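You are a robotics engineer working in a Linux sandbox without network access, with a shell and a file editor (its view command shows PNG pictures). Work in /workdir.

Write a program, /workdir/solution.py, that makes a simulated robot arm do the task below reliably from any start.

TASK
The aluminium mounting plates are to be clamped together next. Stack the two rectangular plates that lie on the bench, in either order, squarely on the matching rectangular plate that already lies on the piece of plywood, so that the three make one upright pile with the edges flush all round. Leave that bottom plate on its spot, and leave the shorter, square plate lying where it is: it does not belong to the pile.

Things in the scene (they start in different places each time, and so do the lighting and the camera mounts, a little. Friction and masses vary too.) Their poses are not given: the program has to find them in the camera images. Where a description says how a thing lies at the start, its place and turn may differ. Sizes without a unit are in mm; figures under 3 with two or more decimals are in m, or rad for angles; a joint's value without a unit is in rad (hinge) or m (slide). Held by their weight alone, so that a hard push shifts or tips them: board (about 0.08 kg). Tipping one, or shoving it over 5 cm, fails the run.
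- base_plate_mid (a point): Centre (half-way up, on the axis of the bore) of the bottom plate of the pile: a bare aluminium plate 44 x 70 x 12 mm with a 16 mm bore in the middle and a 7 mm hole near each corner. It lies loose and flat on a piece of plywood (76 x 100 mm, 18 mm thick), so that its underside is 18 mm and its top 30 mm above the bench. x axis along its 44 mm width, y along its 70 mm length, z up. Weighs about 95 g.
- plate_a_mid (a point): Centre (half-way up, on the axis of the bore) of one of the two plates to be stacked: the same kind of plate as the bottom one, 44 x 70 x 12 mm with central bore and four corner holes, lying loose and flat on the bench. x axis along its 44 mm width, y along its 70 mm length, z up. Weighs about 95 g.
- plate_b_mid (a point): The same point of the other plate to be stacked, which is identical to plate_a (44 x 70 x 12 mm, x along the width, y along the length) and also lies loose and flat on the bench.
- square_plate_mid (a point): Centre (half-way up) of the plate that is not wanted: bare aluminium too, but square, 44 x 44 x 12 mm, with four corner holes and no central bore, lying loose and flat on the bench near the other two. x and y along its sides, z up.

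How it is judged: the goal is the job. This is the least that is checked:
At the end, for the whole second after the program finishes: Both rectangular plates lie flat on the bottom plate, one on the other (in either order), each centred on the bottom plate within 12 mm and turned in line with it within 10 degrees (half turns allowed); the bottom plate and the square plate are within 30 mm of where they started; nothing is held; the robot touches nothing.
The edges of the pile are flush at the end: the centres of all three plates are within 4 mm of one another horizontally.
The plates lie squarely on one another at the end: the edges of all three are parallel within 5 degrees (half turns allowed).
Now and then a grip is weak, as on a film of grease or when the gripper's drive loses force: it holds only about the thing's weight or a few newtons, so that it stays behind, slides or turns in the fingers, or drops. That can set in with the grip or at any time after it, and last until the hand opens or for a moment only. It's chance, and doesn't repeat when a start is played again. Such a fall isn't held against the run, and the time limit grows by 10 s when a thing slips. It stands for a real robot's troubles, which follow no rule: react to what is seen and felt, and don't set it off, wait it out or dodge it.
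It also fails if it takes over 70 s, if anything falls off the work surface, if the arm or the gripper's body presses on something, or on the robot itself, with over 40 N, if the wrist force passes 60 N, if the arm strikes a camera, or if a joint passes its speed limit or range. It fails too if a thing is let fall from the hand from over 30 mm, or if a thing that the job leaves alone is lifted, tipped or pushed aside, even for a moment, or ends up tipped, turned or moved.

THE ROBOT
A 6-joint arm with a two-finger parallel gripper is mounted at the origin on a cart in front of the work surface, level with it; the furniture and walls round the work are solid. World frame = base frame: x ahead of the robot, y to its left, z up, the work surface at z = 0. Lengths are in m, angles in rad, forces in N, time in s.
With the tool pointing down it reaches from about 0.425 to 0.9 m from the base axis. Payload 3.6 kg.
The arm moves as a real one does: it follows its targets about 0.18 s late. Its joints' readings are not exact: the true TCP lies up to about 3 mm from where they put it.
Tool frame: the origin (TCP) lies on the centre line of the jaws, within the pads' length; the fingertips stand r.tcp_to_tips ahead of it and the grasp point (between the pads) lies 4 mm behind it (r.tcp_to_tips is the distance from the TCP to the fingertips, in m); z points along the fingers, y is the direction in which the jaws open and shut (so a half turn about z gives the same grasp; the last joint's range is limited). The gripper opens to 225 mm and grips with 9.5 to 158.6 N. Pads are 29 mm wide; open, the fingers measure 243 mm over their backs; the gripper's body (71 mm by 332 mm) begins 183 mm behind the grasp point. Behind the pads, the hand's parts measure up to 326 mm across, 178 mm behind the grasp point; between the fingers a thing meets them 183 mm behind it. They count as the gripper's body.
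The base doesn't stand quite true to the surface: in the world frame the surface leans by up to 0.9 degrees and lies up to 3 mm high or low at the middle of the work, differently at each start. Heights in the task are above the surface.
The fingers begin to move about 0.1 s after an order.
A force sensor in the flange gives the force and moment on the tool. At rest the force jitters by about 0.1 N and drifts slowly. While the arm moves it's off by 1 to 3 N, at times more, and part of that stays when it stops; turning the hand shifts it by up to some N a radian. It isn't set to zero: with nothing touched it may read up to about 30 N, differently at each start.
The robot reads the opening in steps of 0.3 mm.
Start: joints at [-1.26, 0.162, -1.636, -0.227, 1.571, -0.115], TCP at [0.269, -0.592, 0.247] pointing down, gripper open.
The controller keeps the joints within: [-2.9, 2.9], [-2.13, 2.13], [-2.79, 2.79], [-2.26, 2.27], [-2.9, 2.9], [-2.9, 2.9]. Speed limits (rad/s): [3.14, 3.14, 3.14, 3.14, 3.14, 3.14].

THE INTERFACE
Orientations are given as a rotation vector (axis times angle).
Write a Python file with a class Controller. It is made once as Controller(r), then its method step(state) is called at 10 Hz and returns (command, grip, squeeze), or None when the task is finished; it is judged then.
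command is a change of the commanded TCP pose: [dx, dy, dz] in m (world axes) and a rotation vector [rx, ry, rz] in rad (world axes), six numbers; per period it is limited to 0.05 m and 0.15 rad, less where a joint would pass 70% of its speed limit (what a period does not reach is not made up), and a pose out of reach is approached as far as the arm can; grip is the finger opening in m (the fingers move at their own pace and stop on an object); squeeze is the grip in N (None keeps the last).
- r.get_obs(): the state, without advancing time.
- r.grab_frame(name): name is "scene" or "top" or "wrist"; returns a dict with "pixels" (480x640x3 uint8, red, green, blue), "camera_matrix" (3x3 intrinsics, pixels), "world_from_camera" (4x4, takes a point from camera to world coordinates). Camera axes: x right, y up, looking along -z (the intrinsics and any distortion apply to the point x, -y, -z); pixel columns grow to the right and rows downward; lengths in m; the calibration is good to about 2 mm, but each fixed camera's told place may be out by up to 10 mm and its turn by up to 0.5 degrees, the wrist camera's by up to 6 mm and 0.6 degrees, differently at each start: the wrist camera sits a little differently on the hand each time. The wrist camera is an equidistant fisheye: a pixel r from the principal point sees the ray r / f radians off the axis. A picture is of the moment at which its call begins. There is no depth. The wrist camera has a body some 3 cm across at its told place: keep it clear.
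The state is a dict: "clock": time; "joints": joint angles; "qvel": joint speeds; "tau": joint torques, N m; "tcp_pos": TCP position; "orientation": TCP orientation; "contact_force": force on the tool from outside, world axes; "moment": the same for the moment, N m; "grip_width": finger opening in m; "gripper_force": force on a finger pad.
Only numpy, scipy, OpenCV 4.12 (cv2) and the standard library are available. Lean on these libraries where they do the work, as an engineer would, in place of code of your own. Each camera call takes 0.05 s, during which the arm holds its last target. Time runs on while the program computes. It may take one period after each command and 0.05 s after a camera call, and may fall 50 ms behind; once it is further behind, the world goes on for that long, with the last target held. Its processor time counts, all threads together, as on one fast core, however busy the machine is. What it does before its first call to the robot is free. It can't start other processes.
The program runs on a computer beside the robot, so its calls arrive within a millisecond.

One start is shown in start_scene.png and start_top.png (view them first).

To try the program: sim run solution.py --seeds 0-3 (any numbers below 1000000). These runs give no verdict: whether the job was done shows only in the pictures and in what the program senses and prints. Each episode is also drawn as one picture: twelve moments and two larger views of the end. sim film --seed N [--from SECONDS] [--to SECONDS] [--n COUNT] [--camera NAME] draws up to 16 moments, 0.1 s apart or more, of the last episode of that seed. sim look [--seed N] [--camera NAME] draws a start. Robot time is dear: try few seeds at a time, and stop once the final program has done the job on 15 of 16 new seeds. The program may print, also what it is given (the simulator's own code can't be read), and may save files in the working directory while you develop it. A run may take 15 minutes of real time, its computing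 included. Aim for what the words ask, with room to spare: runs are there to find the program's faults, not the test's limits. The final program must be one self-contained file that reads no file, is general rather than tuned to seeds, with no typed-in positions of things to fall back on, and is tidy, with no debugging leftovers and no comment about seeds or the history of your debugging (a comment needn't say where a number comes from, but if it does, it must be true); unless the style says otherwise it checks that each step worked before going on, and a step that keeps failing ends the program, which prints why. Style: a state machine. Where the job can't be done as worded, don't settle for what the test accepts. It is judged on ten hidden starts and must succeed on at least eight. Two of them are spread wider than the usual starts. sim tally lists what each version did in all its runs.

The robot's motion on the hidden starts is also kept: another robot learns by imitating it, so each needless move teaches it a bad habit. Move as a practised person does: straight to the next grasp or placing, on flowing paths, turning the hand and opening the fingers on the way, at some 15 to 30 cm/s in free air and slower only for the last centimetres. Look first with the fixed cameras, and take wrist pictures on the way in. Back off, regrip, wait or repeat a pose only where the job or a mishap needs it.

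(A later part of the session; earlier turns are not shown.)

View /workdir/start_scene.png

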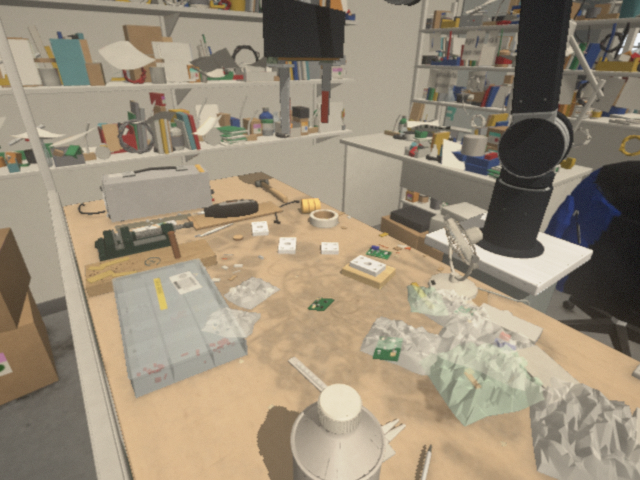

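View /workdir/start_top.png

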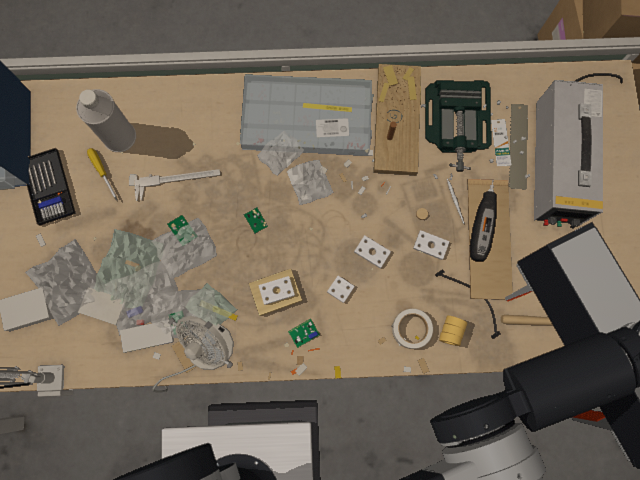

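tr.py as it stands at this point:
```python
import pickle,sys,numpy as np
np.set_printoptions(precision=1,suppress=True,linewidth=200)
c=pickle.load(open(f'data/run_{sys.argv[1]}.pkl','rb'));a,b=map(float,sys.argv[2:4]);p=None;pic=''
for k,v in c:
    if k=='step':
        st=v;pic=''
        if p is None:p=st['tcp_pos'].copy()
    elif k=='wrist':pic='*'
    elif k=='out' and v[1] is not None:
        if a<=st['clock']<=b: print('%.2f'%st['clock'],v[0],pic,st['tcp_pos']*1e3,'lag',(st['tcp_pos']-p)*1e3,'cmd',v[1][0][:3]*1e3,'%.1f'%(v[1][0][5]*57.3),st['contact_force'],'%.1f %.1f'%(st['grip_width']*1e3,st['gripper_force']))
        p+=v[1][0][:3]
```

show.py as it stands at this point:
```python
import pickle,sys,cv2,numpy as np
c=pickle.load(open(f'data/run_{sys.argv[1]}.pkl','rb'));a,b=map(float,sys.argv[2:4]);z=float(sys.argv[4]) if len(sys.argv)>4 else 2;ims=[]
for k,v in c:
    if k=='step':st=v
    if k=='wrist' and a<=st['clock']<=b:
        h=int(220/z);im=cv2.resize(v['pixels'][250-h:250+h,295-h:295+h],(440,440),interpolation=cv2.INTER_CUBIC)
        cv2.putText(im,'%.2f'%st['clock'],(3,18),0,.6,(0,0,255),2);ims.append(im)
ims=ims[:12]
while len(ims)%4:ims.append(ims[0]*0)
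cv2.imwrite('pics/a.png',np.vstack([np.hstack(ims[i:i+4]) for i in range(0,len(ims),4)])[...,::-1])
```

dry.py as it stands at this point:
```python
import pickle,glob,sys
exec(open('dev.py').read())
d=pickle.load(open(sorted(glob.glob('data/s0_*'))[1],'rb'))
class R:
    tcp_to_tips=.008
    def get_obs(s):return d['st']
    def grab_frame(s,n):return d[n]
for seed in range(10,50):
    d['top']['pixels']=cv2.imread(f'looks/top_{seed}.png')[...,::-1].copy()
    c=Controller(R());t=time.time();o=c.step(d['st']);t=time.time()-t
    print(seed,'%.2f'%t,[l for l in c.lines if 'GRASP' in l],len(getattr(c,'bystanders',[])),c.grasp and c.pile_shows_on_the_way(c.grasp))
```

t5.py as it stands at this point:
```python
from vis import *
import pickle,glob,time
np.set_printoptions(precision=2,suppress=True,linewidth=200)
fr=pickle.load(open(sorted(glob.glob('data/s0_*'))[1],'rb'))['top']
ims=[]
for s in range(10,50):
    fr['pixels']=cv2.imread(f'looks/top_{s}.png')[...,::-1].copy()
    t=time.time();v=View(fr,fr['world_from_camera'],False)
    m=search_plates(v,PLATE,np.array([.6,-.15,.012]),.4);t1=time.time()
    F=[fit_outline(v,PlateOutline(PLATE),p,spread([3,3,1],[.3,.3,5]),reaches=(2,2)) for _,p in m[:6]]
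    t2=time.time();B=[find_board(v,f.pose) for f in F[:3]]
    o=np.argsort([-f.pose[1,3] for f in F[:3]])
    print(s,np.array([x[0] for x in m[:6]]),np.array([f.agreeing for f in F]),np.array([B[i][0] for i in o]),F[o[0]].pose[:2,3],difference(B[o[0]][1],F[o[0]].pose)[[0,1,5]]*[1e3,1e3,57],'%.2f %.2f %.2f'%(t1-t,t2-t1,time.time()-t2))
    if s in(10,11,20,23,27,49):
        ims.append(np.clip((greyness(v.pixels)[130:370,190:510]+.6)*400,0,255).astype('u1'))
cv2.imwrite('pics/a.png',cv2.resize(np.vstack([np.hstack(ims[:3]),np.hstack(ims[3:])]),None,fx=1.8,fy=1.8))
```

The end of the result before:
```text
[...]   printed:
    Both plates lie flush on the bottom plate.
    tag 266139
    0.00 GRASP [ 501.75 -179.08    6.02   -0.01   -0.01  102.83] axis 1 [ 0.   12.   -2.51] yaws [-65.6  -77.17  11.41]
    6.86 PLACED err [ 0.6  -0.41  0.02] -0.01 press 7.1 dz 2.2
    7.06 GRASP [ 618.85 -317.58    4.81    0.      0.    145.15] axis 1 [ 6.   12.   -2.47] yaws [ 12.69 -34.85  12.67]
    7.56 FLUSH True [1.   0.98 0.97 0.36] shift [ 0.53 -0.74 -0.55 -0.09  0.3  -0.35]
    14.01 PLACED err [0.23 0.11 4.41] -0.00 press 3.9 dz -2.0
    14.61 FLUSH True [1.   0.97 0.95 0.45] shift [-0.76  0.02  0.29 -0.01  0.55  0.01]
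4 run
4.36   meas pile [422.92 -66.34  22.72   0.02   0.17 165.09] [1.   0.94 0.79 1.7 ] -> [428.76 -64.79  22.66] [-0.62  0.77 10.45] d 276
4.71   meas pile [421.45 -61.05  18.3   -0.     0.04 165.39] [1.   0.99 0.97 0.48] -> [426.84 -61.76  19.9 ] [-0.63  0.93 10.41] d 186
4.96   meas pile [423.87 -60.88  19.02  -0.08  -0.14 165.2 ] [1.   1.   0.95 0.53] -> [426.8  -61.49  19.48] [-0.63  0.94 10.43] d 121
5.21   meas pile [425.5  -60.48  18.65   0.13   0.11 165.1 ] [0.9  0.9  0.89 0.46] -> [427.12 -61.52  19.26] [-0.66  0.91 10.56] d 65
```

```bash
cd /workdir; grep -v ' sq \|oth' data/run_266139.txt | tail -22; python3 tr.py 266139 10 14.4; python3 show.py 266139 9.5 15 2.6
```

View /workdir/pics/a.png

```text
7.56 FLUSH True [1.   0.98 0.97 0.36] shift [ 0.53 -0.74 -0.55 -0.09  0.3  -0.35]
7.56 REACH tcp [609.56  65.41  57.53] w 93.9 f 0.0
8.31   meas tgt [ 621.55 -321.15    8.02    0.01    0.1   144.62] [1.   0.97 0.9  0.45] -> [ 618.61 -317.91    5.19] [-0.91 -0.37  9.83] d 236
8.66   meas tgt [ 622.93 -321.35    8.62    0.06    0.08  144.46] [1.   0.86 0.83 0.55] -> [ 619.85 -318.94    5.36] [-0.91  0.32 11.34] d 139
8.91   meas tgt [ 622.49 -321.52    5.17    0.22   -0.08  144.49] [1.   0.94 0.94 0.59] -> [ 621.42 -319.27    5.1 ] [-0.65  0.9  13.46] d 79
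9.16   meas tgt [ 622.11 -320.83    2.86    0.21   -0.07  144.73] [0.97 0.92 0.92 0.28] -> [ 621.96 -319.1     4.73] [-0.5   0.98 14.38] d 34
9.41   meas tgt [ 622.62 -320.29    3.29    0.17   -0.06  145.1 ] [1.   0.93 0.9  0.47] -> [ 622.27 -319.27    4.64] [-0.43  1.16 14.86] d 12
9.96 GRIP tcp [ 617.53 -316.42   11.74] w 93.9 f 0.0
10.46 CARRY tcp [ 617.25 -316.39   10.33] w 69.8 f 15.0
10.46 GRIPPED err [-0.17 -0.51  0.06] detour False press 0.0
10.66   held 1 [   6.36   -0.14   -5.61   -0.07    0.   -179.92] [0.76 0.69 0.69 0.57]
11.11   held 1 [   7.06   -0.4    -5.69   -0.07    0.   -179.56] [0.76 0.73 0.51 1.3 ]
11.56   held 2 [  6.02  -0.08 -10.98  18.01  -0.37 179.05] [0.8  0.77 0.75 0.49]
12.01   held 1 [   5.78   -0.02  -11.    -18.      0.35 -179.03] [0.82 0.75 0.71 0.38]
12.46   held 1 [  5.86  -0.   -11.04  18.    -0.38 179.03] [0.64 0.64 0.64 0.3 ]
12.81 SET_DOWN tcp [607.41  58.29  67.22] w 69.2 f 15.0
14.01 RELEASE tcp [607.43  64.41  56.05] w 69.5 f 15.0
14.01 PLACED err [0.23 0.11 4.41] -0.00 press 3.9 dz -2.0
14.21 WITHDRAW tcp [607.34  64.43  55.51] w 77.8 f 0.0
14.61 FLUSH True [1.   0.97 0.95 0.45] shift [-0.76  0.02  0.29 -0.01  0.55  0.01]
14.61 LEAVE tcp [603.4   64.51  67.54] w 93.9 f 0.0
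15.06 DONE tcp [605.87  64.48 114.69] w 93.9 f 0.0
10.06 grip  [ 617.5 -316.5   10.9] lag [ 0.5 -0.5  1.3] cmd [0. 0. 0.] 0.0 [-9.8  1.9  4.1] 93.9 0.0
10.16 grip  [ 617.4 -316.4   10.5] lag [ 0.4 -0.4  1. ] cmd [0. 0. 0.] 0.0 [-9.5  2.1  4.5] 85.6 0.0
10.26 grip  [ 617.3 -316.4   10.4] lag [ 0.3 -0.4  0.8] cmd [0. 0. 0.] 0.0 [-9.3  2.2  4.2] 72.9 0.0
10.36 grip  [ 617.2 -316.4   10.3] lag [ 0.3 -0.4  0.8] cmd [0. 0. 0.] 0.0 [-9.8  1.9  5.4] 69.8 15.0
10.46 carry  [ 617.2 -316.4   10.3] lag [ 0.3 -0.4  0.8] cmd [0.  0.  3.2] 0.0 [-9.9  2.2  6.3] 69.8 15.0
10.56 carry  [ 617.3 -316.4   10.3] lag [ 0.3 -0.4 -2.4] cmd [0.  0.  8.1] 0.0 [-9.9  1.8  6.4] 69.8 15.0
10.66 carry * [ 617.3 -316.4   10.3] lag [  0.3  -0.4 -10.5] cmd [ 0.   0.  11.1] 0.0 [-8.1  0.6  8.4] 69.8 15.0
10.81 carry  [ 613.1 -313.6   12.6] lag [ -3.9   2.4 -19.4] cmd [-0.1  3.7 12. ] 0.6 [-9.8  2.   0.9] 69.8 15.0
10.91 carry  [ 613.5 -313.9   21.5] lag [ -3.3  -1.6 -22.5] cmd [-0.3 10.4 10.9] 1.6 [-9.6  3.3  2.6] 69.8 15.0
11.01 carry  [ 614.4 -314.4   34.3] lag [ -2.2 -12.5 -20.6] cmd [-0.5 16.3  7.8] 2.5 [-10.   -0.8   3.2] 69.8 15.0
11.11 carry * [ 615.  -309.1   46.9] lag [ -1.1 -23.4 -15.8] cmd [-0.6 21.2  2.7] 3.2 [-10.5   0.5   1.6] 69.2 15.0
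11.26 carry  [ 619.8 -294.5   63.7] lag [  4.3 -30.1  -1.8] cmd [-0.7 25.4  0. ] 3.8 [-8.6 -1.8  5. ] 69.2 15.0
11.36 carry  [ 618.8 -277.8   66.6] lag [  4.  -38.8   1.1] cmd [-0.8 28.6  0. ] 4.2 [-7.7 -0.5  4.7] 69.2 15.0
11.46 carry  [ 615.5 -254.1   65.6] lag [  1.5 -43.6   0.2] cmd [-0.9 30.9  0. ] 4.5 [-9.4  1.5  1.3] 69.2 15.0
11.56 carry * [ 613.6 -227.3   64.9] lag [  0.5 -47.7  -0.6] cmd [-0.9 32.4  0. ] 4.6 [-8.  -0.1  1.7] 69.2 15.0
11.71 carry  [ 612.6 -189.6   65.2] lag [  0.4 -42.4  -0.3] cmd [-0.9 32.9  0. ] 4.6 [-6.8 -0.1  2.1] 69.2 15.0
11.81 carry  [ 611.9 -164.2   65.2] lag [  0.7 -50.   -0.2] cmd [-0.9 32.6  0. ] 4.4 [-7.1 -1.1  3.1] 69.2 15.0
11.91 carry  [ 611.1 -134.4   65.2] lag [  0.8 -52.8  -0.2] cmd [-0.8 31.5  0. ] 4.0 [-9.   1.9  2.1] 69.2 15.0
12.01 carry * [ 610.3 -102.8   65.3] lag [  0.8 -52.6  -0.2] cmd [-0.7 29.4  0. ] 3.5 [-10.3   3.8   3.6] 69.2 15.0
12.16 carry  [608.8 -61.7  65.2] lag [  0.  -40.9  -0.3] cmd [-0.6 26.4  0. ] 2.8 [-10.2   2.4   2.7] 69.2 15.0
12.26 carry  [608.2 -37.5  65.2] lag [ -0.  -43.1  -0.3] cmd [-0.5 22.6  0. ] 1.9 [-8.1  0.9  2.4] 69.2 15.0
12.36 carry  [607.5 -11.9  65.2] lag [ -0.2 -40.2  -0.3] cmd [-0.4 17.9  0. ] 0.9 [-8.5  2.6  1.9] 69.2 15.0
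12.46 carry * [606.8  12.   65.1] lag [ -0.5 -34.2  -0.3] cmd [-0.3 12.3  0. ] 0.2 [-9.1  1.8  2.7] 69.2 15.0
12.61 carry  [606.1  38.4  65.4] lag [ -1.  -20.1  -0. ] cmd [-0.1  5.8 -2.3] 0.0 [-7.8  5.3  2.9] 69.2 15.0
12.71 carry  [606.3  50.   66. ] lag [ -0.7 -14.3   2.9] cmd [-0.   0.4 -2.3] 0.0 [-8.3  5.1  2.9] 69.2 15.0
12.81 set_down  [607.4  58.3  67.2] lag [ 0.5 -6.4  6.4] cmd [0. 0. 0.] 0.0 [-9.1  4.3  4.2] 69.2 15.0
12.91 set_down  [608.6  62.2  66.5] lag [ 1.7 -2.5  5.8] cmd [ 0.   0.  -0.6] 0.0 [-7.   3.7  5.2] 69.2 15.0
13.01 set_down  [608.   63.6  64.3] lag [ 1.1 -1.1  4.1] cmd [ 0.   0.  -0.6] 0.0 [-8.9  3.2  3.7] 69.2 15.0
13.11 set_down  [607.5  64.1  62.5] lag [ 0.6 -0.6  2.9] cmd [ 0.   0.  -0.6] 0.0 [-8.2  3.3  2.6] 69.2 15.0
13.21 set_down  [607.3  64.2  61.3] lag [ 0.4 -0.5  2.3] cmd [ 0.   0.  -0.6] 0.0 [-8.5  2.8  2.6] 69.2 15.0
13.31 set_down  [607.2  64.3  60.3] lag [ 0.2 -0.4  1.9] cmd [ 0.   0.  -0.6] 0.0 [-8.9  3.   3. ] 69.2 15.0
13.41 set_down  [607.1  64.3  59.4] lag [ 0.2 -0.4  1.6] cmd [ 0.   0.  -0.6] 0.0 [-8.5  2.8  3.5] 69.2 15.0
13.51 set_down  [607.1  64.4  58.8] lag [ 0.1 -0.3  1.6] cmd [ 0.   0.  -0.6] 0.0 [-8.6  3.1  3.4] 69.2 15.0
13.61 set_down  [607.   64.4  58.1] lag [ 0.1 -0.3  1.5] cmd [ 0.   0.  -0.6] 0.0 [-8.6  2.5  3.1] 69.2 15.0
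13.71 set_down  [607.1  64.4  57.5] lag [ 0.1 -0.3  1.5] cmd [ 0.   0.  -0.6] 0.0 [-8.8  2.8  3.5] 69.2 15.0
13.81 set_down  [607.1  64.4  56.9] lag [ 0.1 -0.3  1.5] cmd [ 0.   0.  -0.6] 0.0 [-8.5  3.   4.3] 69.2 15.0
13.91 set_down  [607.2  64.4  56.5] lag [ 0.3 -0.3  1.7] cmd [ 0.   0.  -0.6] 0.0 [-8.7  2.8  5.6] 69.2 15.0
14.01 release  [607.4  64.4  56. ] lag [ 0.5 -0.3  1.9] cmd [0.  0.  1.1] 0.0 [-8.7  2.7  7.6] 69.5 15.0
14.11 release  [607.5  64.4  55.7] lag [ 0.6 -0.3  0.4] cmd [0. 0. 0.] 0.0 [-9.1  2.9  9. ] 69.5 15.0
14.21 withdraw  [607.3  64.4  55.5] lag [ 0.4 -0.3  0.2] cmd [0.  0.  3.2] 0.0 [-8.2  2.6  4.6] 77.8 0.0
14.31 withdraw  [607.3  64.4  55.5] lag [ 0.4 -0.2 -3. ] cmd [0.  0.  8.4] 0.0 [-8.3  2.9  4.3] 90.0 0.0
```

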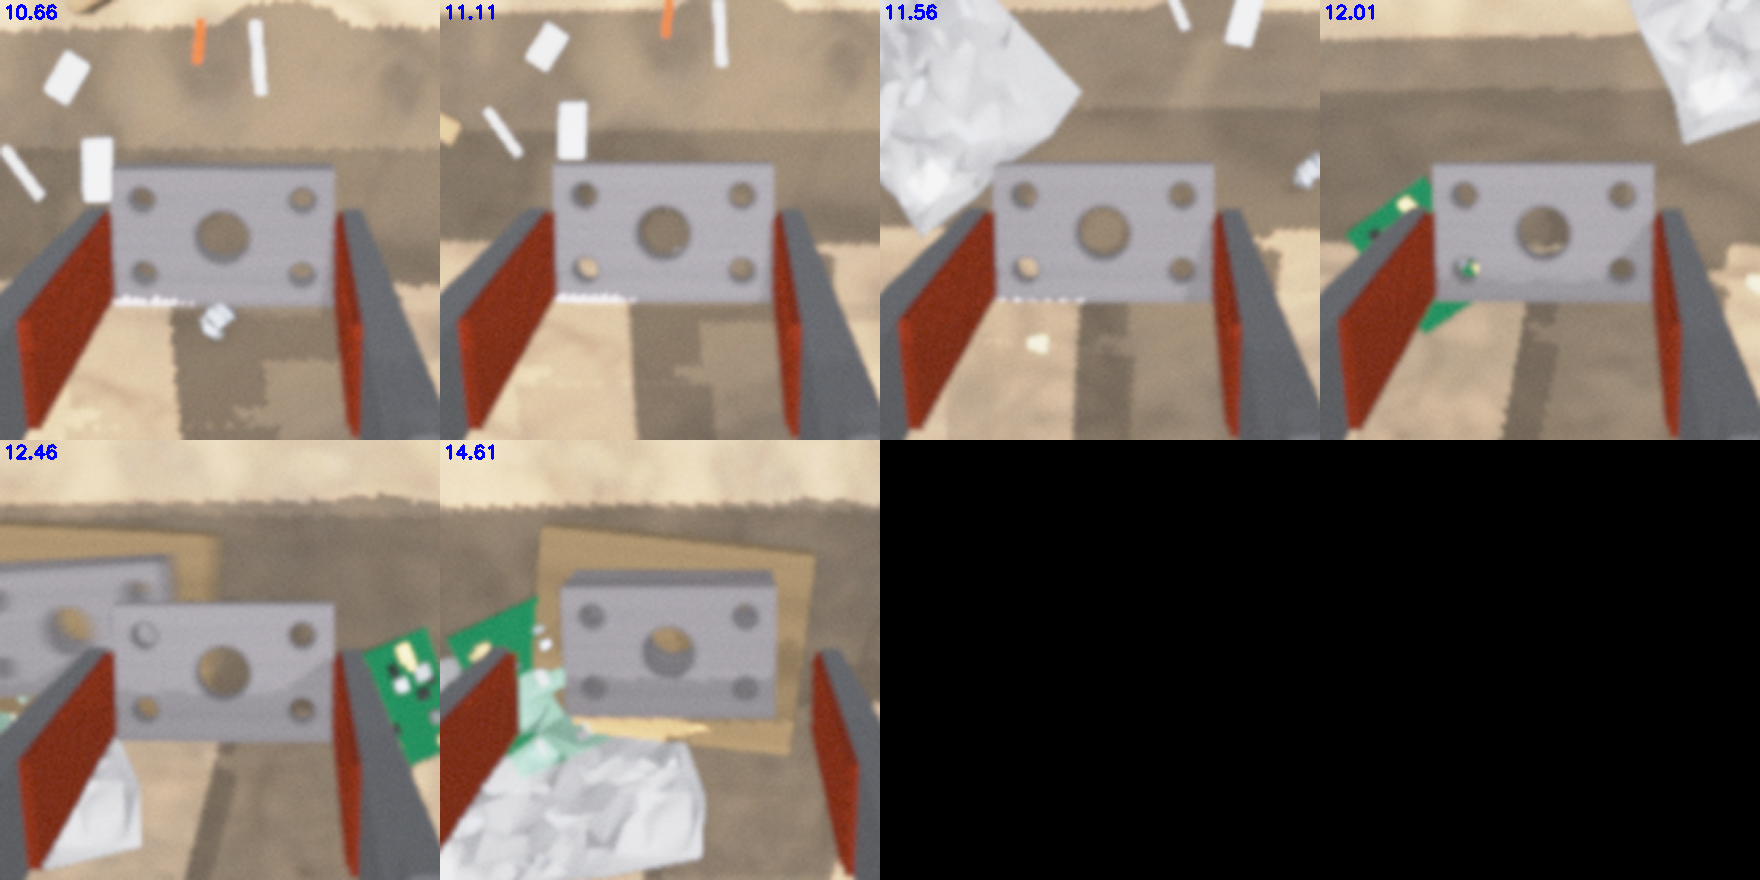

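```bash
cd /workdir; for s in $(seq 50 249); do p=$(sim look --seed $s --camera top | awk '{print $2}'); mv $p looks/top_$s.png; done
cat > scan.py <<'E'
import pickle,glob,sys,time
exec(open('solution.py').read())
np.set_printoptions(precision=2,suppress=True,linewidth=200)
fr=pickle.load(open(sorted(glob.glob('data/s0_*'))[1],'rb'))['top'];bad=[];L=[];Bs=[]
for seed in range(10,250):
    px=cv2.imread(f'looks/top_{seed}.png')[...,::-1].copy();v=View(fr['camera_matrix'],fr['world_from_camera'],False,px)
    m=search_plates(v,PLATE,np.array([.55,-.17,.006]),.42)
    F=sorted([(fit_outline(v,PlateOutline(PLATE),p,spread([3,3,.5],[.3,.3,5]),reaches=(2,2)),s) for s,p in m],key=lambda f:-f[0].agreeing)
    B=[find_board(v,f.pose)[0] for f,_ in F[:3]]
    if F[2][0].agreeing<.85 or F[3][0].agreeing>.55 or max(B)<.2 or sorted(B)[1]>.1:
        print(seed,np.array([f.agreeing for f,_ in F[:5]]),np.array([s for _,s in F[:5]]),np.array(B));bad.append(seed)
    else:
        k=np.argmax(B);Bs.append(F[k][0].pose[:2,3]);L+=[F[i][0].pose[:2,3] for i in range(3) if i!=k]
print(np.percentile(L,[0,5,95,100],axis=0),np.percentile(Bs,[0,5,95,100],axis=0))
ims=[cv2.putText(cv2.resize(cv2.imread(f'looks/top_{s}.png')[110:350,140:470],None,fx=1.45,fy=1.45,interpolation=cv2.INTER_CUBIC),str(s),(5,25),0,.8,(0,0,255),2) for s in bad[:20]]
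while len(ims)%4:ims.append(ims[0]*0)
cv2.imwrite('pics/a.png',np.vstack([np.hstack(ims[i:i+4]) for i in range(0,len(ims),4)]))
E
python3 scan.py
```

View /workdir/pics/a.png

```text
11 [0.96 0.81 0.77 0.44 0.44] [0.91 0.93 0.92 0.59 0.58] [0.41 0.04 0.05]
13 [0.91 0.83 0.83 0.45 0.39] [0.91 0.88 0.91 0.59 0.6 ] [0.36 0.03 0.02]
14 [0.89 0.85 0.83 0.47 0.42] [0.92 0.85 0.94 0.59 0.54] [0.02 0.37 0.04]
16 [0.89 0.89 0.41 0.39 0.39] [0.93 0.93 0.55 0.57 0.55] [0.02 0.29 0.04]
18 [0.93 0.86 0.85 0.43 0.42] [0.93 0.95 0.97 0.59 0.56] [0.57 0.05 0.02]
20 [0.93 0.81 0.81 0.48 0.41] [0.89 0.97 0.93 0.55 0.54] [0.31 0.03 0.03]
21 [0.87 0.84 0.82 0.44 0.42] [0.94 0.95 0.95 0.56 0.57] [0.51 0.02 0.03]
22 [0.89 0.88 0.83 0.41 0.37] [0.96 0.95 0.94 0.55 0.56] [0.48 0.03 0.05]
23 [0.91 0.88 0.83 0.47 0.35] [0.93 0.93 0.95 0.6  0.55] [0.06 0.48 0.03]
25 [0.98 0.88 0.84 0.41 0.38] [0.95 0.95 0.92 0.58 0.54] [0.04 0.06 0.31]
26 [0.9  0.84 0.82 0.41 0.39] [0.93 0.97 0.95 0.56 0.57] [0.39 0.03 0.03]
27 [0.93 0.85 0.84 0.44 0.41] [0.91 0.95 0.96 0.54 0.53] [0.4  0.03 0.03]
28 [0.98 0.9  0.84 0.46 0.42] [0.94 0.9  0.92 0.58 0.55] [0.05 0.42 0.03]
30 [0.92 0.82 0.76 0.44 0.41] [0.95 0.93 0.95 0.57 0.56] [0.43 0.03 0.03]
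33 [0.84 0.82 0.82 0.46 0.41] [0.88 0.94 0.93 0.57 0.55] [0.47 0.02 0.04]
34 [0.92 0.89 0.89 0.48 0.34] [0.92 0.92 0.92 0.59 0.62] [0.11 0.03 0.39]
35 [0.92 0.92 0.85 0.45 0.41] [0.96 0.95 0.95 0.58 0.56] [0.02 0.26 0.03]
36 [0.9  0.88 0.85 0.46 0.37] [0.95 0.96 0.96 0.57 0.56] [0.29 0.02 0.03]
39 [0.92 0.89 0.82 0.47 0.4 ] [0.95 0.96 0.93 0.57 0.56] [0.28 0.02 0.04]
41 [0.97 0.88 0.84 0.45 0.41] [0.94 0.96 0.94 0.56 0.56] [0.5  0.03 0.03]
45 [0.91 0.87 0.81 0.39 0.38] [0.93 0.94 0.92 0.6  0.55] [0.5  0.04 0.03]
47 [0.91 0.86 0.84 0.45 0.37] [0.94 0.84 0.83 0.59 0.55] [0.03 0.48 0.03]
48 [0.94 0.88 0.81 0.39 0.36] [0.96 0.94 0.91 0.54 0.54] [0.03 0.04 0.35]
49 [0.93 0.86 0.84 0.47 0.42] [0.95 0.98 0.93 0.57 0.56] [0.33 0.02 0.04]
53 [0.92 0.89 0.81 0.47 0.42] [0.95 0.91 0.91 0.57 0.55] [0.03 0.56 0.03]
55 [0.92 0.92 0.45 0.38 0.37] [0.94 0.92 0.71 0.56 0.55] [0.02 0.39 0.05]
56 [0.89 0.85 0.81 0.43 0.4 ] [0.93 0.93 0.96 0.58 0.55] [0.43 0.03 0.03]
57 [0.91 0.84 0.83 0.45 0.4 ] [0.92 0.92 0.94 0.58 0.56] [0.35 0.03 0.04]
58 [0.89 0.86 0.81 0.42 0.42] [0.95 0.93 0.91 0.56 0.57] [0.41 0.04 0.02]
59 [0.9  0.89 0.84 0.44 0.37] [0.94 0.94 0.96 0.56 0.56] [0.03 0.46 0.03]
60 [0.95 0.89 0.79 0.45 0.44] [0.9  0.91 0.89 0.59 0.57] [0.03 0.37 0.03]
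61 [0.94 0.86 0.77 0.47 0.43] [0.94 0.93 0.79 0.54 0.58] [0.42 0.03 0.03]
62 [0.9  0.85 0.84 0.51 0.39] [0.91 0.86 0.94 0.55 0.57] [0.03 0.55 0.04]
65 [0.93 0.82 0.78 0.47 0.4 ] [0.91 0.95 0.93 0.59 0.55] [0.42 0.02 0.04]
67 [0.95 0.87 0.81 0.47 0.41] [0.94 0.95 0.94 0.57 0.55] [0.02 0.03 0.54]
68 [0.9  0.83 0.8  0.41 0.41] [0.96 0.97 0.92 0.57 0.57] [0.45 0.02 0.03]
69 [0.93 0.83 0.83 0.44 0.44] [0.94 0.96 0.92 0.56 0.58] [0.36 0.02 0.02]
70 [0.96 0.93 0.76 0.49 0.39] [0.93 0.94 0.94 0.57 0.55] [0.02 0.38 0.03]
71 [0.94 0.94 0.84 0.41 0.38] [0.9  0.98 0.96 0.58 0.54] [0.48 0.01 0.03]
72 [0.91 0.85 0.75 0.42 0.4 ] [0.93 0.93 0.88 0.61 0.55] [0.45 0.03 0.03]
73 [0.92 0.86 0.83 0.4  0.38] [0.91 0.96 0.95 0.57 0.55] [0.37 0.02 0.04]
74 [0.88 0.8  0.79 0.45 0.37] [0.93 0.88 0.92 0.58 0.56] [0.04 0.39 0.03]
75 [0.93 0.92 0.81 0.38 0.36] [0.92 0.96 0.95 0.56 0.56] [0.04 0.44 0.03]
76 [0.9  0.87 0.77 0.45 0.4 ] [0.9  0.92 0.82 0.58 0.54] [0.03 0.03 0.31]
77 [0.88 0.84 0.8  0.43 0.4 ] [0.95 0.96 0.8  0.58 0.53] [0.03 0.05 0.25]
80 [0.97 0.84 0.83 0.48 0.39] [0.94 0.92 0.9  0.56 0.55] [0.4  0.04 0.03]
81 [0.91 0.82 0.78 0.39 0.38] [0.92 0.94 0.96 0.54 0.54] [0.54 0.03 0.04]
82 [0.9  0.86 0.85 0.41 0.4 ] [0.96 0.98 0.9  0.58 0.56] [0.05 0.04 0.4 ]
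85 [0.95 0.9  0.85 0.41 0.4 ] [0.96 0.91 0.97 0.55 0.54] [0.04 0.38 0.02]
87 [0.9  0.85 0.8  0.45 0.41] [0.96 0.92 0.93 0.59 0.53] [0.03 0.51 0.03]
88 [0.98 0.85 0.81 0.43 0.41] [0.93 0.91 0.91 0.57 0.55] [0.33 0.03 0.03]
89 [0.89 0.86 0.8  0.45 0.42] [0.97 0.92 0.91 0.57 0.55] [0.03 0.45 0.03]
90 [0.95 0.87 0.83 0.43 0.4 ] [0.92 0.92 0.94 0.58 0.55] [0.36 0.03 0.02]
91 [0.91 0.89 0.71 0.43 0.4 ] [0.93 0.86 0.75 0.57 0.57] [0.02 0.36 0.05]
92 [0.93 0.85 0.73 0.41 0.4 ] [0.94 0.95 0.88 0.57 0.59] [0.39 0.03 0.03]
93 [0.92 0.86 0.83 0.45 0.4 ] [0.95 0.96 0.96 0.58 0.56] [0.03 0.23 0.02]
95 [0.93 0.91 0.85 0.47 0.4 ] [0.87 0.92 0.89 0.55 0.54] [0.3  0.03 0.04]
96 [0.89 0.87 0.77 0.51 0.39] [0.94 0.96 0.93 0.56 0.54] [0.49 0.02 0.04]
97 [0.9  0.9  0.73 0.45 0.41] [0.95 0.95 0.94 0.59 0.54] [0.02 0.4  0.04]
102 [0.93 0.9  0.82 0.42 0.4 ] [0.94 0.92 0.91 0.57 0.55] [0.42 0.03 0.03]
103 [0.93 0.82 0.68 0.48 0.41] [0.91 0.95 0.77 0.57 0.55] [0.38 0.03 0.03]
104 [0.92 0.9  0.81 0.49 0.1 ] [0.89 0.93 0.91 0.59 0.68] [0.46 0.02 0.05]
105 [0.92 0.89 0.81 0.49 0.38] [0.89 0.96 0.88 0.56 0.56] [0.45 0.02 0.03]
106 [0.92 0.85 0.77 0.5  0.37] [0.92 0.95 0.91 0.59 0.55] [0.44 0.05 0.03]
107 [0.96 0.92 0.82 0.4  0.38] [0.91 0.95 0.96 0.57 0.57] [0.41 0.03 0.03]
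108 [0.97 0.9  0.81 0.5  0.38] [0.88 0.96 0.91 0.59 0.56] [0.47 0.03 0.02]
109 [0.97 0.89 0.73 0.47 0.41] [0.93 0.93 0.8  0.59 0.54] [0.46 0.03 0.03]
110 [0.94 0.91 0.81 0.47 0.41] [0.95 0.93 0.94 0.6  0.56] [0.03 0.43 0.04]
112 [0.91 0.9  0.78 0.43 0.41] [0.95 0.94 0.8  0.58 0.56] [0.04 0.43 0.04]
113 [0.97 0.92 0.8  0.48 0.39] [0.91 0.97 0.94 0.57 0.54] [0.35 0.02 0.03]
117 [0.92 0.86 0.77 0.46 0.42] [0.92 0.96 0.95 0.58 0.55] [0.49 0.03 0.04]
118 [0.86 0.85 0.79 0.48 0.4 ] [0.95 0.93 0.94 0.55 0.56] [0.02 0.43 0.05]
120 [0.97 0.92 0.83 0.43 0.4 ] [0.93 0.95 0.89 0.54 0.55] [0.34 0.03 0.04]
121 [0.92 0.78 0.74 0.41 0.41] [0.93 0.95 0.93 0.54 0.54] [0.37 0.03 0.03]
122 [0.95 0.89 0.82 0.47 0.38] [0.91 0.92 0.95 0.59 0.6 ] [0.46 0.03 0.04]
123 [0.95 0.91 0.8  0.43 0.39] [0.92 0.91 0.94 0.58 0.55] [0.41 0.03 0.03]
124 [0.9  0.88 0.44 0.4  0.35] [0.91 0.94 0.56 0.55 0.73] [0.45 0.03 0.11]
125 [0.93 0.86 0.85 0.5  0.38] [0.92 0.95 0.96 0.6  0.57] [0.52 0.03 0.03]
126 [0.97 0.95 0.65 0.47 0.4 ] [0.96 0.88 0.71 0.58 0.56] [0.02 0.43 0.03]
129 [0.95 0.9  0.85 0.4  0.38] [0.9  0.9  0.94 0.56 0.55] [0.46 0.03 0.04]
131 [0.89 0.89 0.82 0.45 0.39] [0.96 0.91 0.89 0.56 0.57] [0.04 0.41 0.03]
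132 [0.88 0.87 0.7  0.44 0.4 ] [0.92 0.94 0.94 0.57 0.54] [0.39 0.03 0.04]
133 [0.9  0.84 0.75 0.47 0.42] [0.88 0.95 0.93 0.57 0.56] [0.41 0.02 0.02]
135 [0.95 0.8  0.79 0.45 0.38] [0.96 0.93 0.88 0.6  0.57] [0.34 0.03 0.03]
137 [0.93 0.87 0.75 0.45 0.4 ] [0.91 0.95 0.85 0.55 0.56] [0.41 0.03 0.03]
138 [0.93 0.82 0.37 0.36 0.33] [0.95 0.97 0.57 0.56 0.6 ] [0.37 0.02 0.03]
139 [0.92 0.87 0.8  0.47 0.44] [0.92 0.93 0.92 0.55 0.58] [0.35 0.02 0.02]
141 [0.94 0.89 0.81 0.48 0.41] [0.95 0.91 0.93 0.6  0.57] [0.03 0.51 0.04]
142 [0.95 0.84 0.84 0.5  0.38] [0.95 0.95 0.95 0.6  0.55] [0.36 0.03 0.04]
143 [0.96 0.9  0.85 0.47 0.39] [0.97 0.89 0.95 0.57 0.55] [0.02 0.44 0.02]
144 [0.95 0.94 0.85 0.47 0.39] [0.94 0.93 0.95 0.58 0.56] [0.02 0.44 0.03]
146 [0.91 0.81 0.71 0.43 0.42] [0.95 0.92 0.91 0.56 0.55] [0.02 0.39 0.04]
148 [0.96 0.91 0.84 0.47 0.42] [0.95 0.93 0.92 0.58 0.56] [0.02 0.39 0.02]
149 [0.97 0.91 0.82 0.46 0.4 ] [0.95 0.93 0.94 0.57 0.57] [0.39 0.03 0.03]
153 [0.92 0.87 0.82 0.45 0.38] [0.97 0.95 0.95 0.59 0.55] [0.44 0.02 0.03]
154 [0.92 0.85 0.83 0.38 0.38] [0.94 0.94 0.91 0.56 0.59] [0.35 0.07 0.03]
156 [0.92 0.92 0.81 0.46 0.41] [0.97 0.96 0.9  0.58 0.55] [0.04 0.48 0.02]
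157 [0.85 0.84 0.77 0.41 0.38] [0.9  0.92 0.88 0.57 0.59] [0.45 0.03 0.03]
158 [0.94 0.82 0.81 0.48 0.44] [0.94 0.94 0.93 0.58 0.57] [0.43 0.03 0.03]
159 [0.9  0.9  0.82 0.41 0.38] [0.96 0.94 0.93 0.56 0.56] [0.03 0.03 0.5 ]
160 [0.85 0.83 0.8  0.47 0.41] [0.88 0.95 0.89 0.59 0.55] [0.4  0.03 0.04]
161 [0.92 0.89 0.84 0.46 0.41] [0.9  0.95 0.88 0.57 0.54] [0.48 0.02 0.04]
162 [0.97 0.83 0.79 0.42 0.41] [0.96 0.98 0.95 0.6  0.56] [0.42 0.03 0.05]
163 [0.83 0.81 0.78 0.47 0.37] [0.93 0.91 0.93 0.57 0.56] [0.03 0.57 0.03]
164 [0.93 0.9  0.8  0.45 0.41] [0.91 0.93 0.93 0.55 0.56] [0.42 0.03 0.04]
165 [0.91 0.89 0.77 0.39 0.38] [0.92 0.95 0.94 0.57 0.55] [0.35 0.03 0.02]
166 [0.87 0.86 0.83 0.46 0.39] [0.88 0.94 0.94 0.59 0.55] [0.62 0.04 0.03]
168 [0.94 0.9  0.49 0.45 0.39] [0.93 0.93 0.59 0.65 0.53] [0.48 0.03 0.05]
170 [0.99 0.92 0.85 0.46 0.39] [0.91 0.94 0.93 0.58 0.55] [0.39 0.02 0.02]
171 [0.96 0.87 0.66 0.39 0.35] [0.96 0.89 0.86 0.61 0.56] [0.04 0.37 0.04]
173 [0.87 0.82 0.81 0.41 0.41] [0.95 0.96 0.97 0.56 0.54] [0.34 0.02 0.03]
174 [0.93 0.88 0.83 0.49 0.4 ] [0.97 0.97 0.92 0.57 0.56] [0.04 0.03 0.38]
177 [0.98 0.92 0.76 0.45 0.41] [0.96 0.95 0.93 0.58 0.55] [0.02 0.34 0.05]
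178 [0.94 0.93 0.8  0.48 0.  ] [0.89 0.94 0.92 0.59 0.62] [0.48 0.03 0.07]
179 [0.9  0.85 0.8  0.47 0.35] [0.92 0.9  0.92 0.59 0.55] [0.04 0.36 0.03]
181 [0.94 0.84 0.83 0.41 0.41] [0.9  0.89 0.92 0.55 0.56] [0.3  0.02 0.03]
182 [0.93 0.92 0.83 0.42 0.41] [0.96 0.94 0.97 0.56 0.56] [0.32 0.03 0.04]
183 [0.93 0.88 0.75 0.41 0.41] [0.89 0.96 0.93 0.57 0.55] [0.45 0.05 0.03]
184 [0.95 0.91 0.84 0.44 0.41] [0.94 0.92 0.96 0.58 0.56] [0.02 0.35 0.02]
186 [0.89 0.84 0.83 0.39 0.36] [0.93 0.96 0.98 0.56 0.55] [0.38 0.02 0.02]
187 [0.99 0.89 0.84 0.47 0.4 ] [0.94 0.92 0.94 0.57 0.54] [0.41 0.03 0.03]
189 [0.88 0.85 0.85 0.44 0.42] [0.96 0.96 0.95 0.56 0.56] [0.04 0.4  0.02]
191 [0.93 0.81 0.8  0.46 0.39] [0.93 0.92 0.83 0.57 0.55] [0.35 0.04 0.03]
192 [0.9  0.85 0.84 0.44 0.41] [0.95 0.93 0.94 0.6  0.56] [0.42 0.04 0.02]
193 [0.88 0.85 0.8  0.43 0.42] [0.97 0.88 0.95 0.56 0.62] [0.02 0.38 0.02]
195 [0.95 0.86 0.82 0.45 0.44] [0.94 0.95 0.92 0.58 0.54] [0.39 0.04 0.02]
197 [0.87 0.86 0.81 0.45 0.37] [0.93 0.97 0.95 0.57 0.56] [0.34 0.03 0.03]
198 [0.94 0.9  0.84 0.48 0.39] [0.94 0.99 0.95 0.59 0.55] [0.47 0.02 0.03]
201 [0.96 0.88 0.81 0.45 0.41] [0.92 0.93 0.93 0.57 0.57] [0.4  0.03 0.03]
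202 [0.9  0.88 0.84 0.42 0.4 ] [0.96 0.89 0.93 0.55 0.54] [0.02 0.44 0.03]
204 [0.93 0.89 0.81 0.47 0.41] [0.93 0.92 0.95 0.58 0.56] [0.03 0.55 0.03]
205 [0.94 0.9  0.83 0.5  0.4 ] [0.92 0.92 0.89 0.59 0.55] [0.36 0.03 0.04]
206 [0.88 0.83 0.42 0.41 0.39] [0.97 0.91 0.72 0.56 0.56] [0.03 0.42 0.04]
207 [0.89 0.8  0.76 0.47 0.41] [0.91 0.91 0.95 0.57 0.57] [0.52 0.03 0.03]
208 [0.83 0.82 0.81 0.49 0.4 ] [0.96 0.91 0.89 0.58 0.55] [0.03 0.02 0.36]
210 [0.92 0.92 0.77 0.42 0.37] [0.98 0.93 0.86 0.54 0.55] [0.03 0.47 0.05]
211 [0.96 0.9  0.81 0.47 0.36] [0.9  0.98 0.95 0.59 0.55] [0.46 0.02 0.04]
213 [0.88 0.83 0.82 0.47 0.36] [0.93 0.93 0.89 0.57 0.55] [0.04 0.02 0.28]
215 [0.96 0.86 0.83 0.49 0.44] [0.9  0.91 0.94 0.54 0.58] [0.36 0.03 0.04]
217 [0.89 0.84 0.79 0.41 0.4 ] [0.93 0.96 0.93 0.55 0.53] [0.4  0.02 0.04]
218 [0.89 0.87 0.8  0.46 0.41] [0.93 0.91 0.93 0.58 0.56] [0.54 0.04 0.04]
219 [0.96 0.85 0.81 0.4  0.37] [0.95 0.96 0.95 0.54 0.56] [0.31 0.03 0.03]
220 [0.9  0.83 0.81 0.4  0.4 ] [0.93 0.92 0.96 0.58 0.55] [0.3  0.04 0.02]
221 [0.98 0.82 0.8  0.41 0.38] [0.96 0.97 0.96 0.55 0.54] [0.33 0.05 0.03]
222 [0.95 0.9  0.83 0.4  0.39] [0.96 0.95 0.96 0.55 0.55] [0.02 0.4  0.02]
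225 [0.94 0.93 0.84 0.45 0.41] [0.96 0.94 0.96 0.56 0.55] [0.02 0.4  0.03]
226 [0.95 0.88 0.82 0.42 0.37] [0.89 0.97 0.95 0.58 0.58] [0.02 0.41 0.03]
227 [0.96 0.86 0.85 0.44 0.41] [0.9  0.94 0.93 0.58 0.57] [0.37 0.02 0.03]
228 [0.98 0.92 0.84 0.46 0.41] [0.95 0.92 0.93 0.58 0.56] [0.03 0.4  0.04]
229 [0.9  0.9  0.68 0.49 0.41] [0.94 0.93 0.86 0.59 0.55] [0.03 0.41 0.04]
231 [0.89 0.77 0.69 0.38 0.38] [0.94 0.93 0.94 0.55 0.56] [0.38 0.03 0.03]
233 [0.9  0.82 0.75 0.46 0.41] [0.94 0.92 0.91 0.57 0.56] [0.47 0.05 0.03]
234 [0.93 0.9  0.74 0.47 0.37] [0.93 0.89 0.89 0.59 0.55] [0.03 0.29 0.03]
235 [0.93 0.91 0.84 0.43 0.41] [0.95 0.95 0.97 0.58 0.56] [0.37 0.02 0.04]
236 [0.95 0.92 0.84 0.42 0.38] [0.96 0.93 0.93 0.55 0.55] [0.02 0.37 0.03]
237 [0.98 0.88 0.79 0.52 0.4 ] [0.89 0.92 0.92 0.58 0.56] [0.44 0.04 0.03]
238 [0.89 0.84 0.82 0.49 0.4 ] [0.87 0.96 0.95 0.59 0.55] [0.59 0.03 0.04]
241 [0.94 0.81 0.78 0.46 0.41] [0.95 0.92 0.94 0.57 0.57] [0.35 0.08 0.03]
243 [0.95 0.91 0.8  0.41 0.4 ] [0.96 0.96 0.93 0.55 0.56] [0.38 0.04 0.03]
244 [0.95 0.92 0.45 0.44 0.35] [0.94 0.97 0.57 0.66 0.56] [0.37 0.02 0.07]
245 [0.92 0.85 0.84 0.48 0.39] [0.93 0.91 0.92 0.58 0.55] [0.33 0.03 0.02]
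246 [0.95 0.88 0.82 0.44 0.4 ] [0.87 0.91 0.91 0.58 0.55] [0.49 0.03 0.03]
248 [0.87 0.87 0.84 0.43 0.41] [0.95 0.93 0.95 0.58 0.55] [0.02 0.43 0.04]
249 [0.91 0.86 0.84 0.45 0.43] [0.93 0.97 0.95 0.57 0.58] [0.42 0.03 0.02]
[[ 0.37 -0.46]
 [ 0.39 -0.41]
 [ 0.64 -0.14]
 [ 0.68 -0.09]] [[ 0.42 -0.17]
 [ 0.44 -0.16]
 [ 0.63  0.05]
 [ 0.68  0.07]]
```

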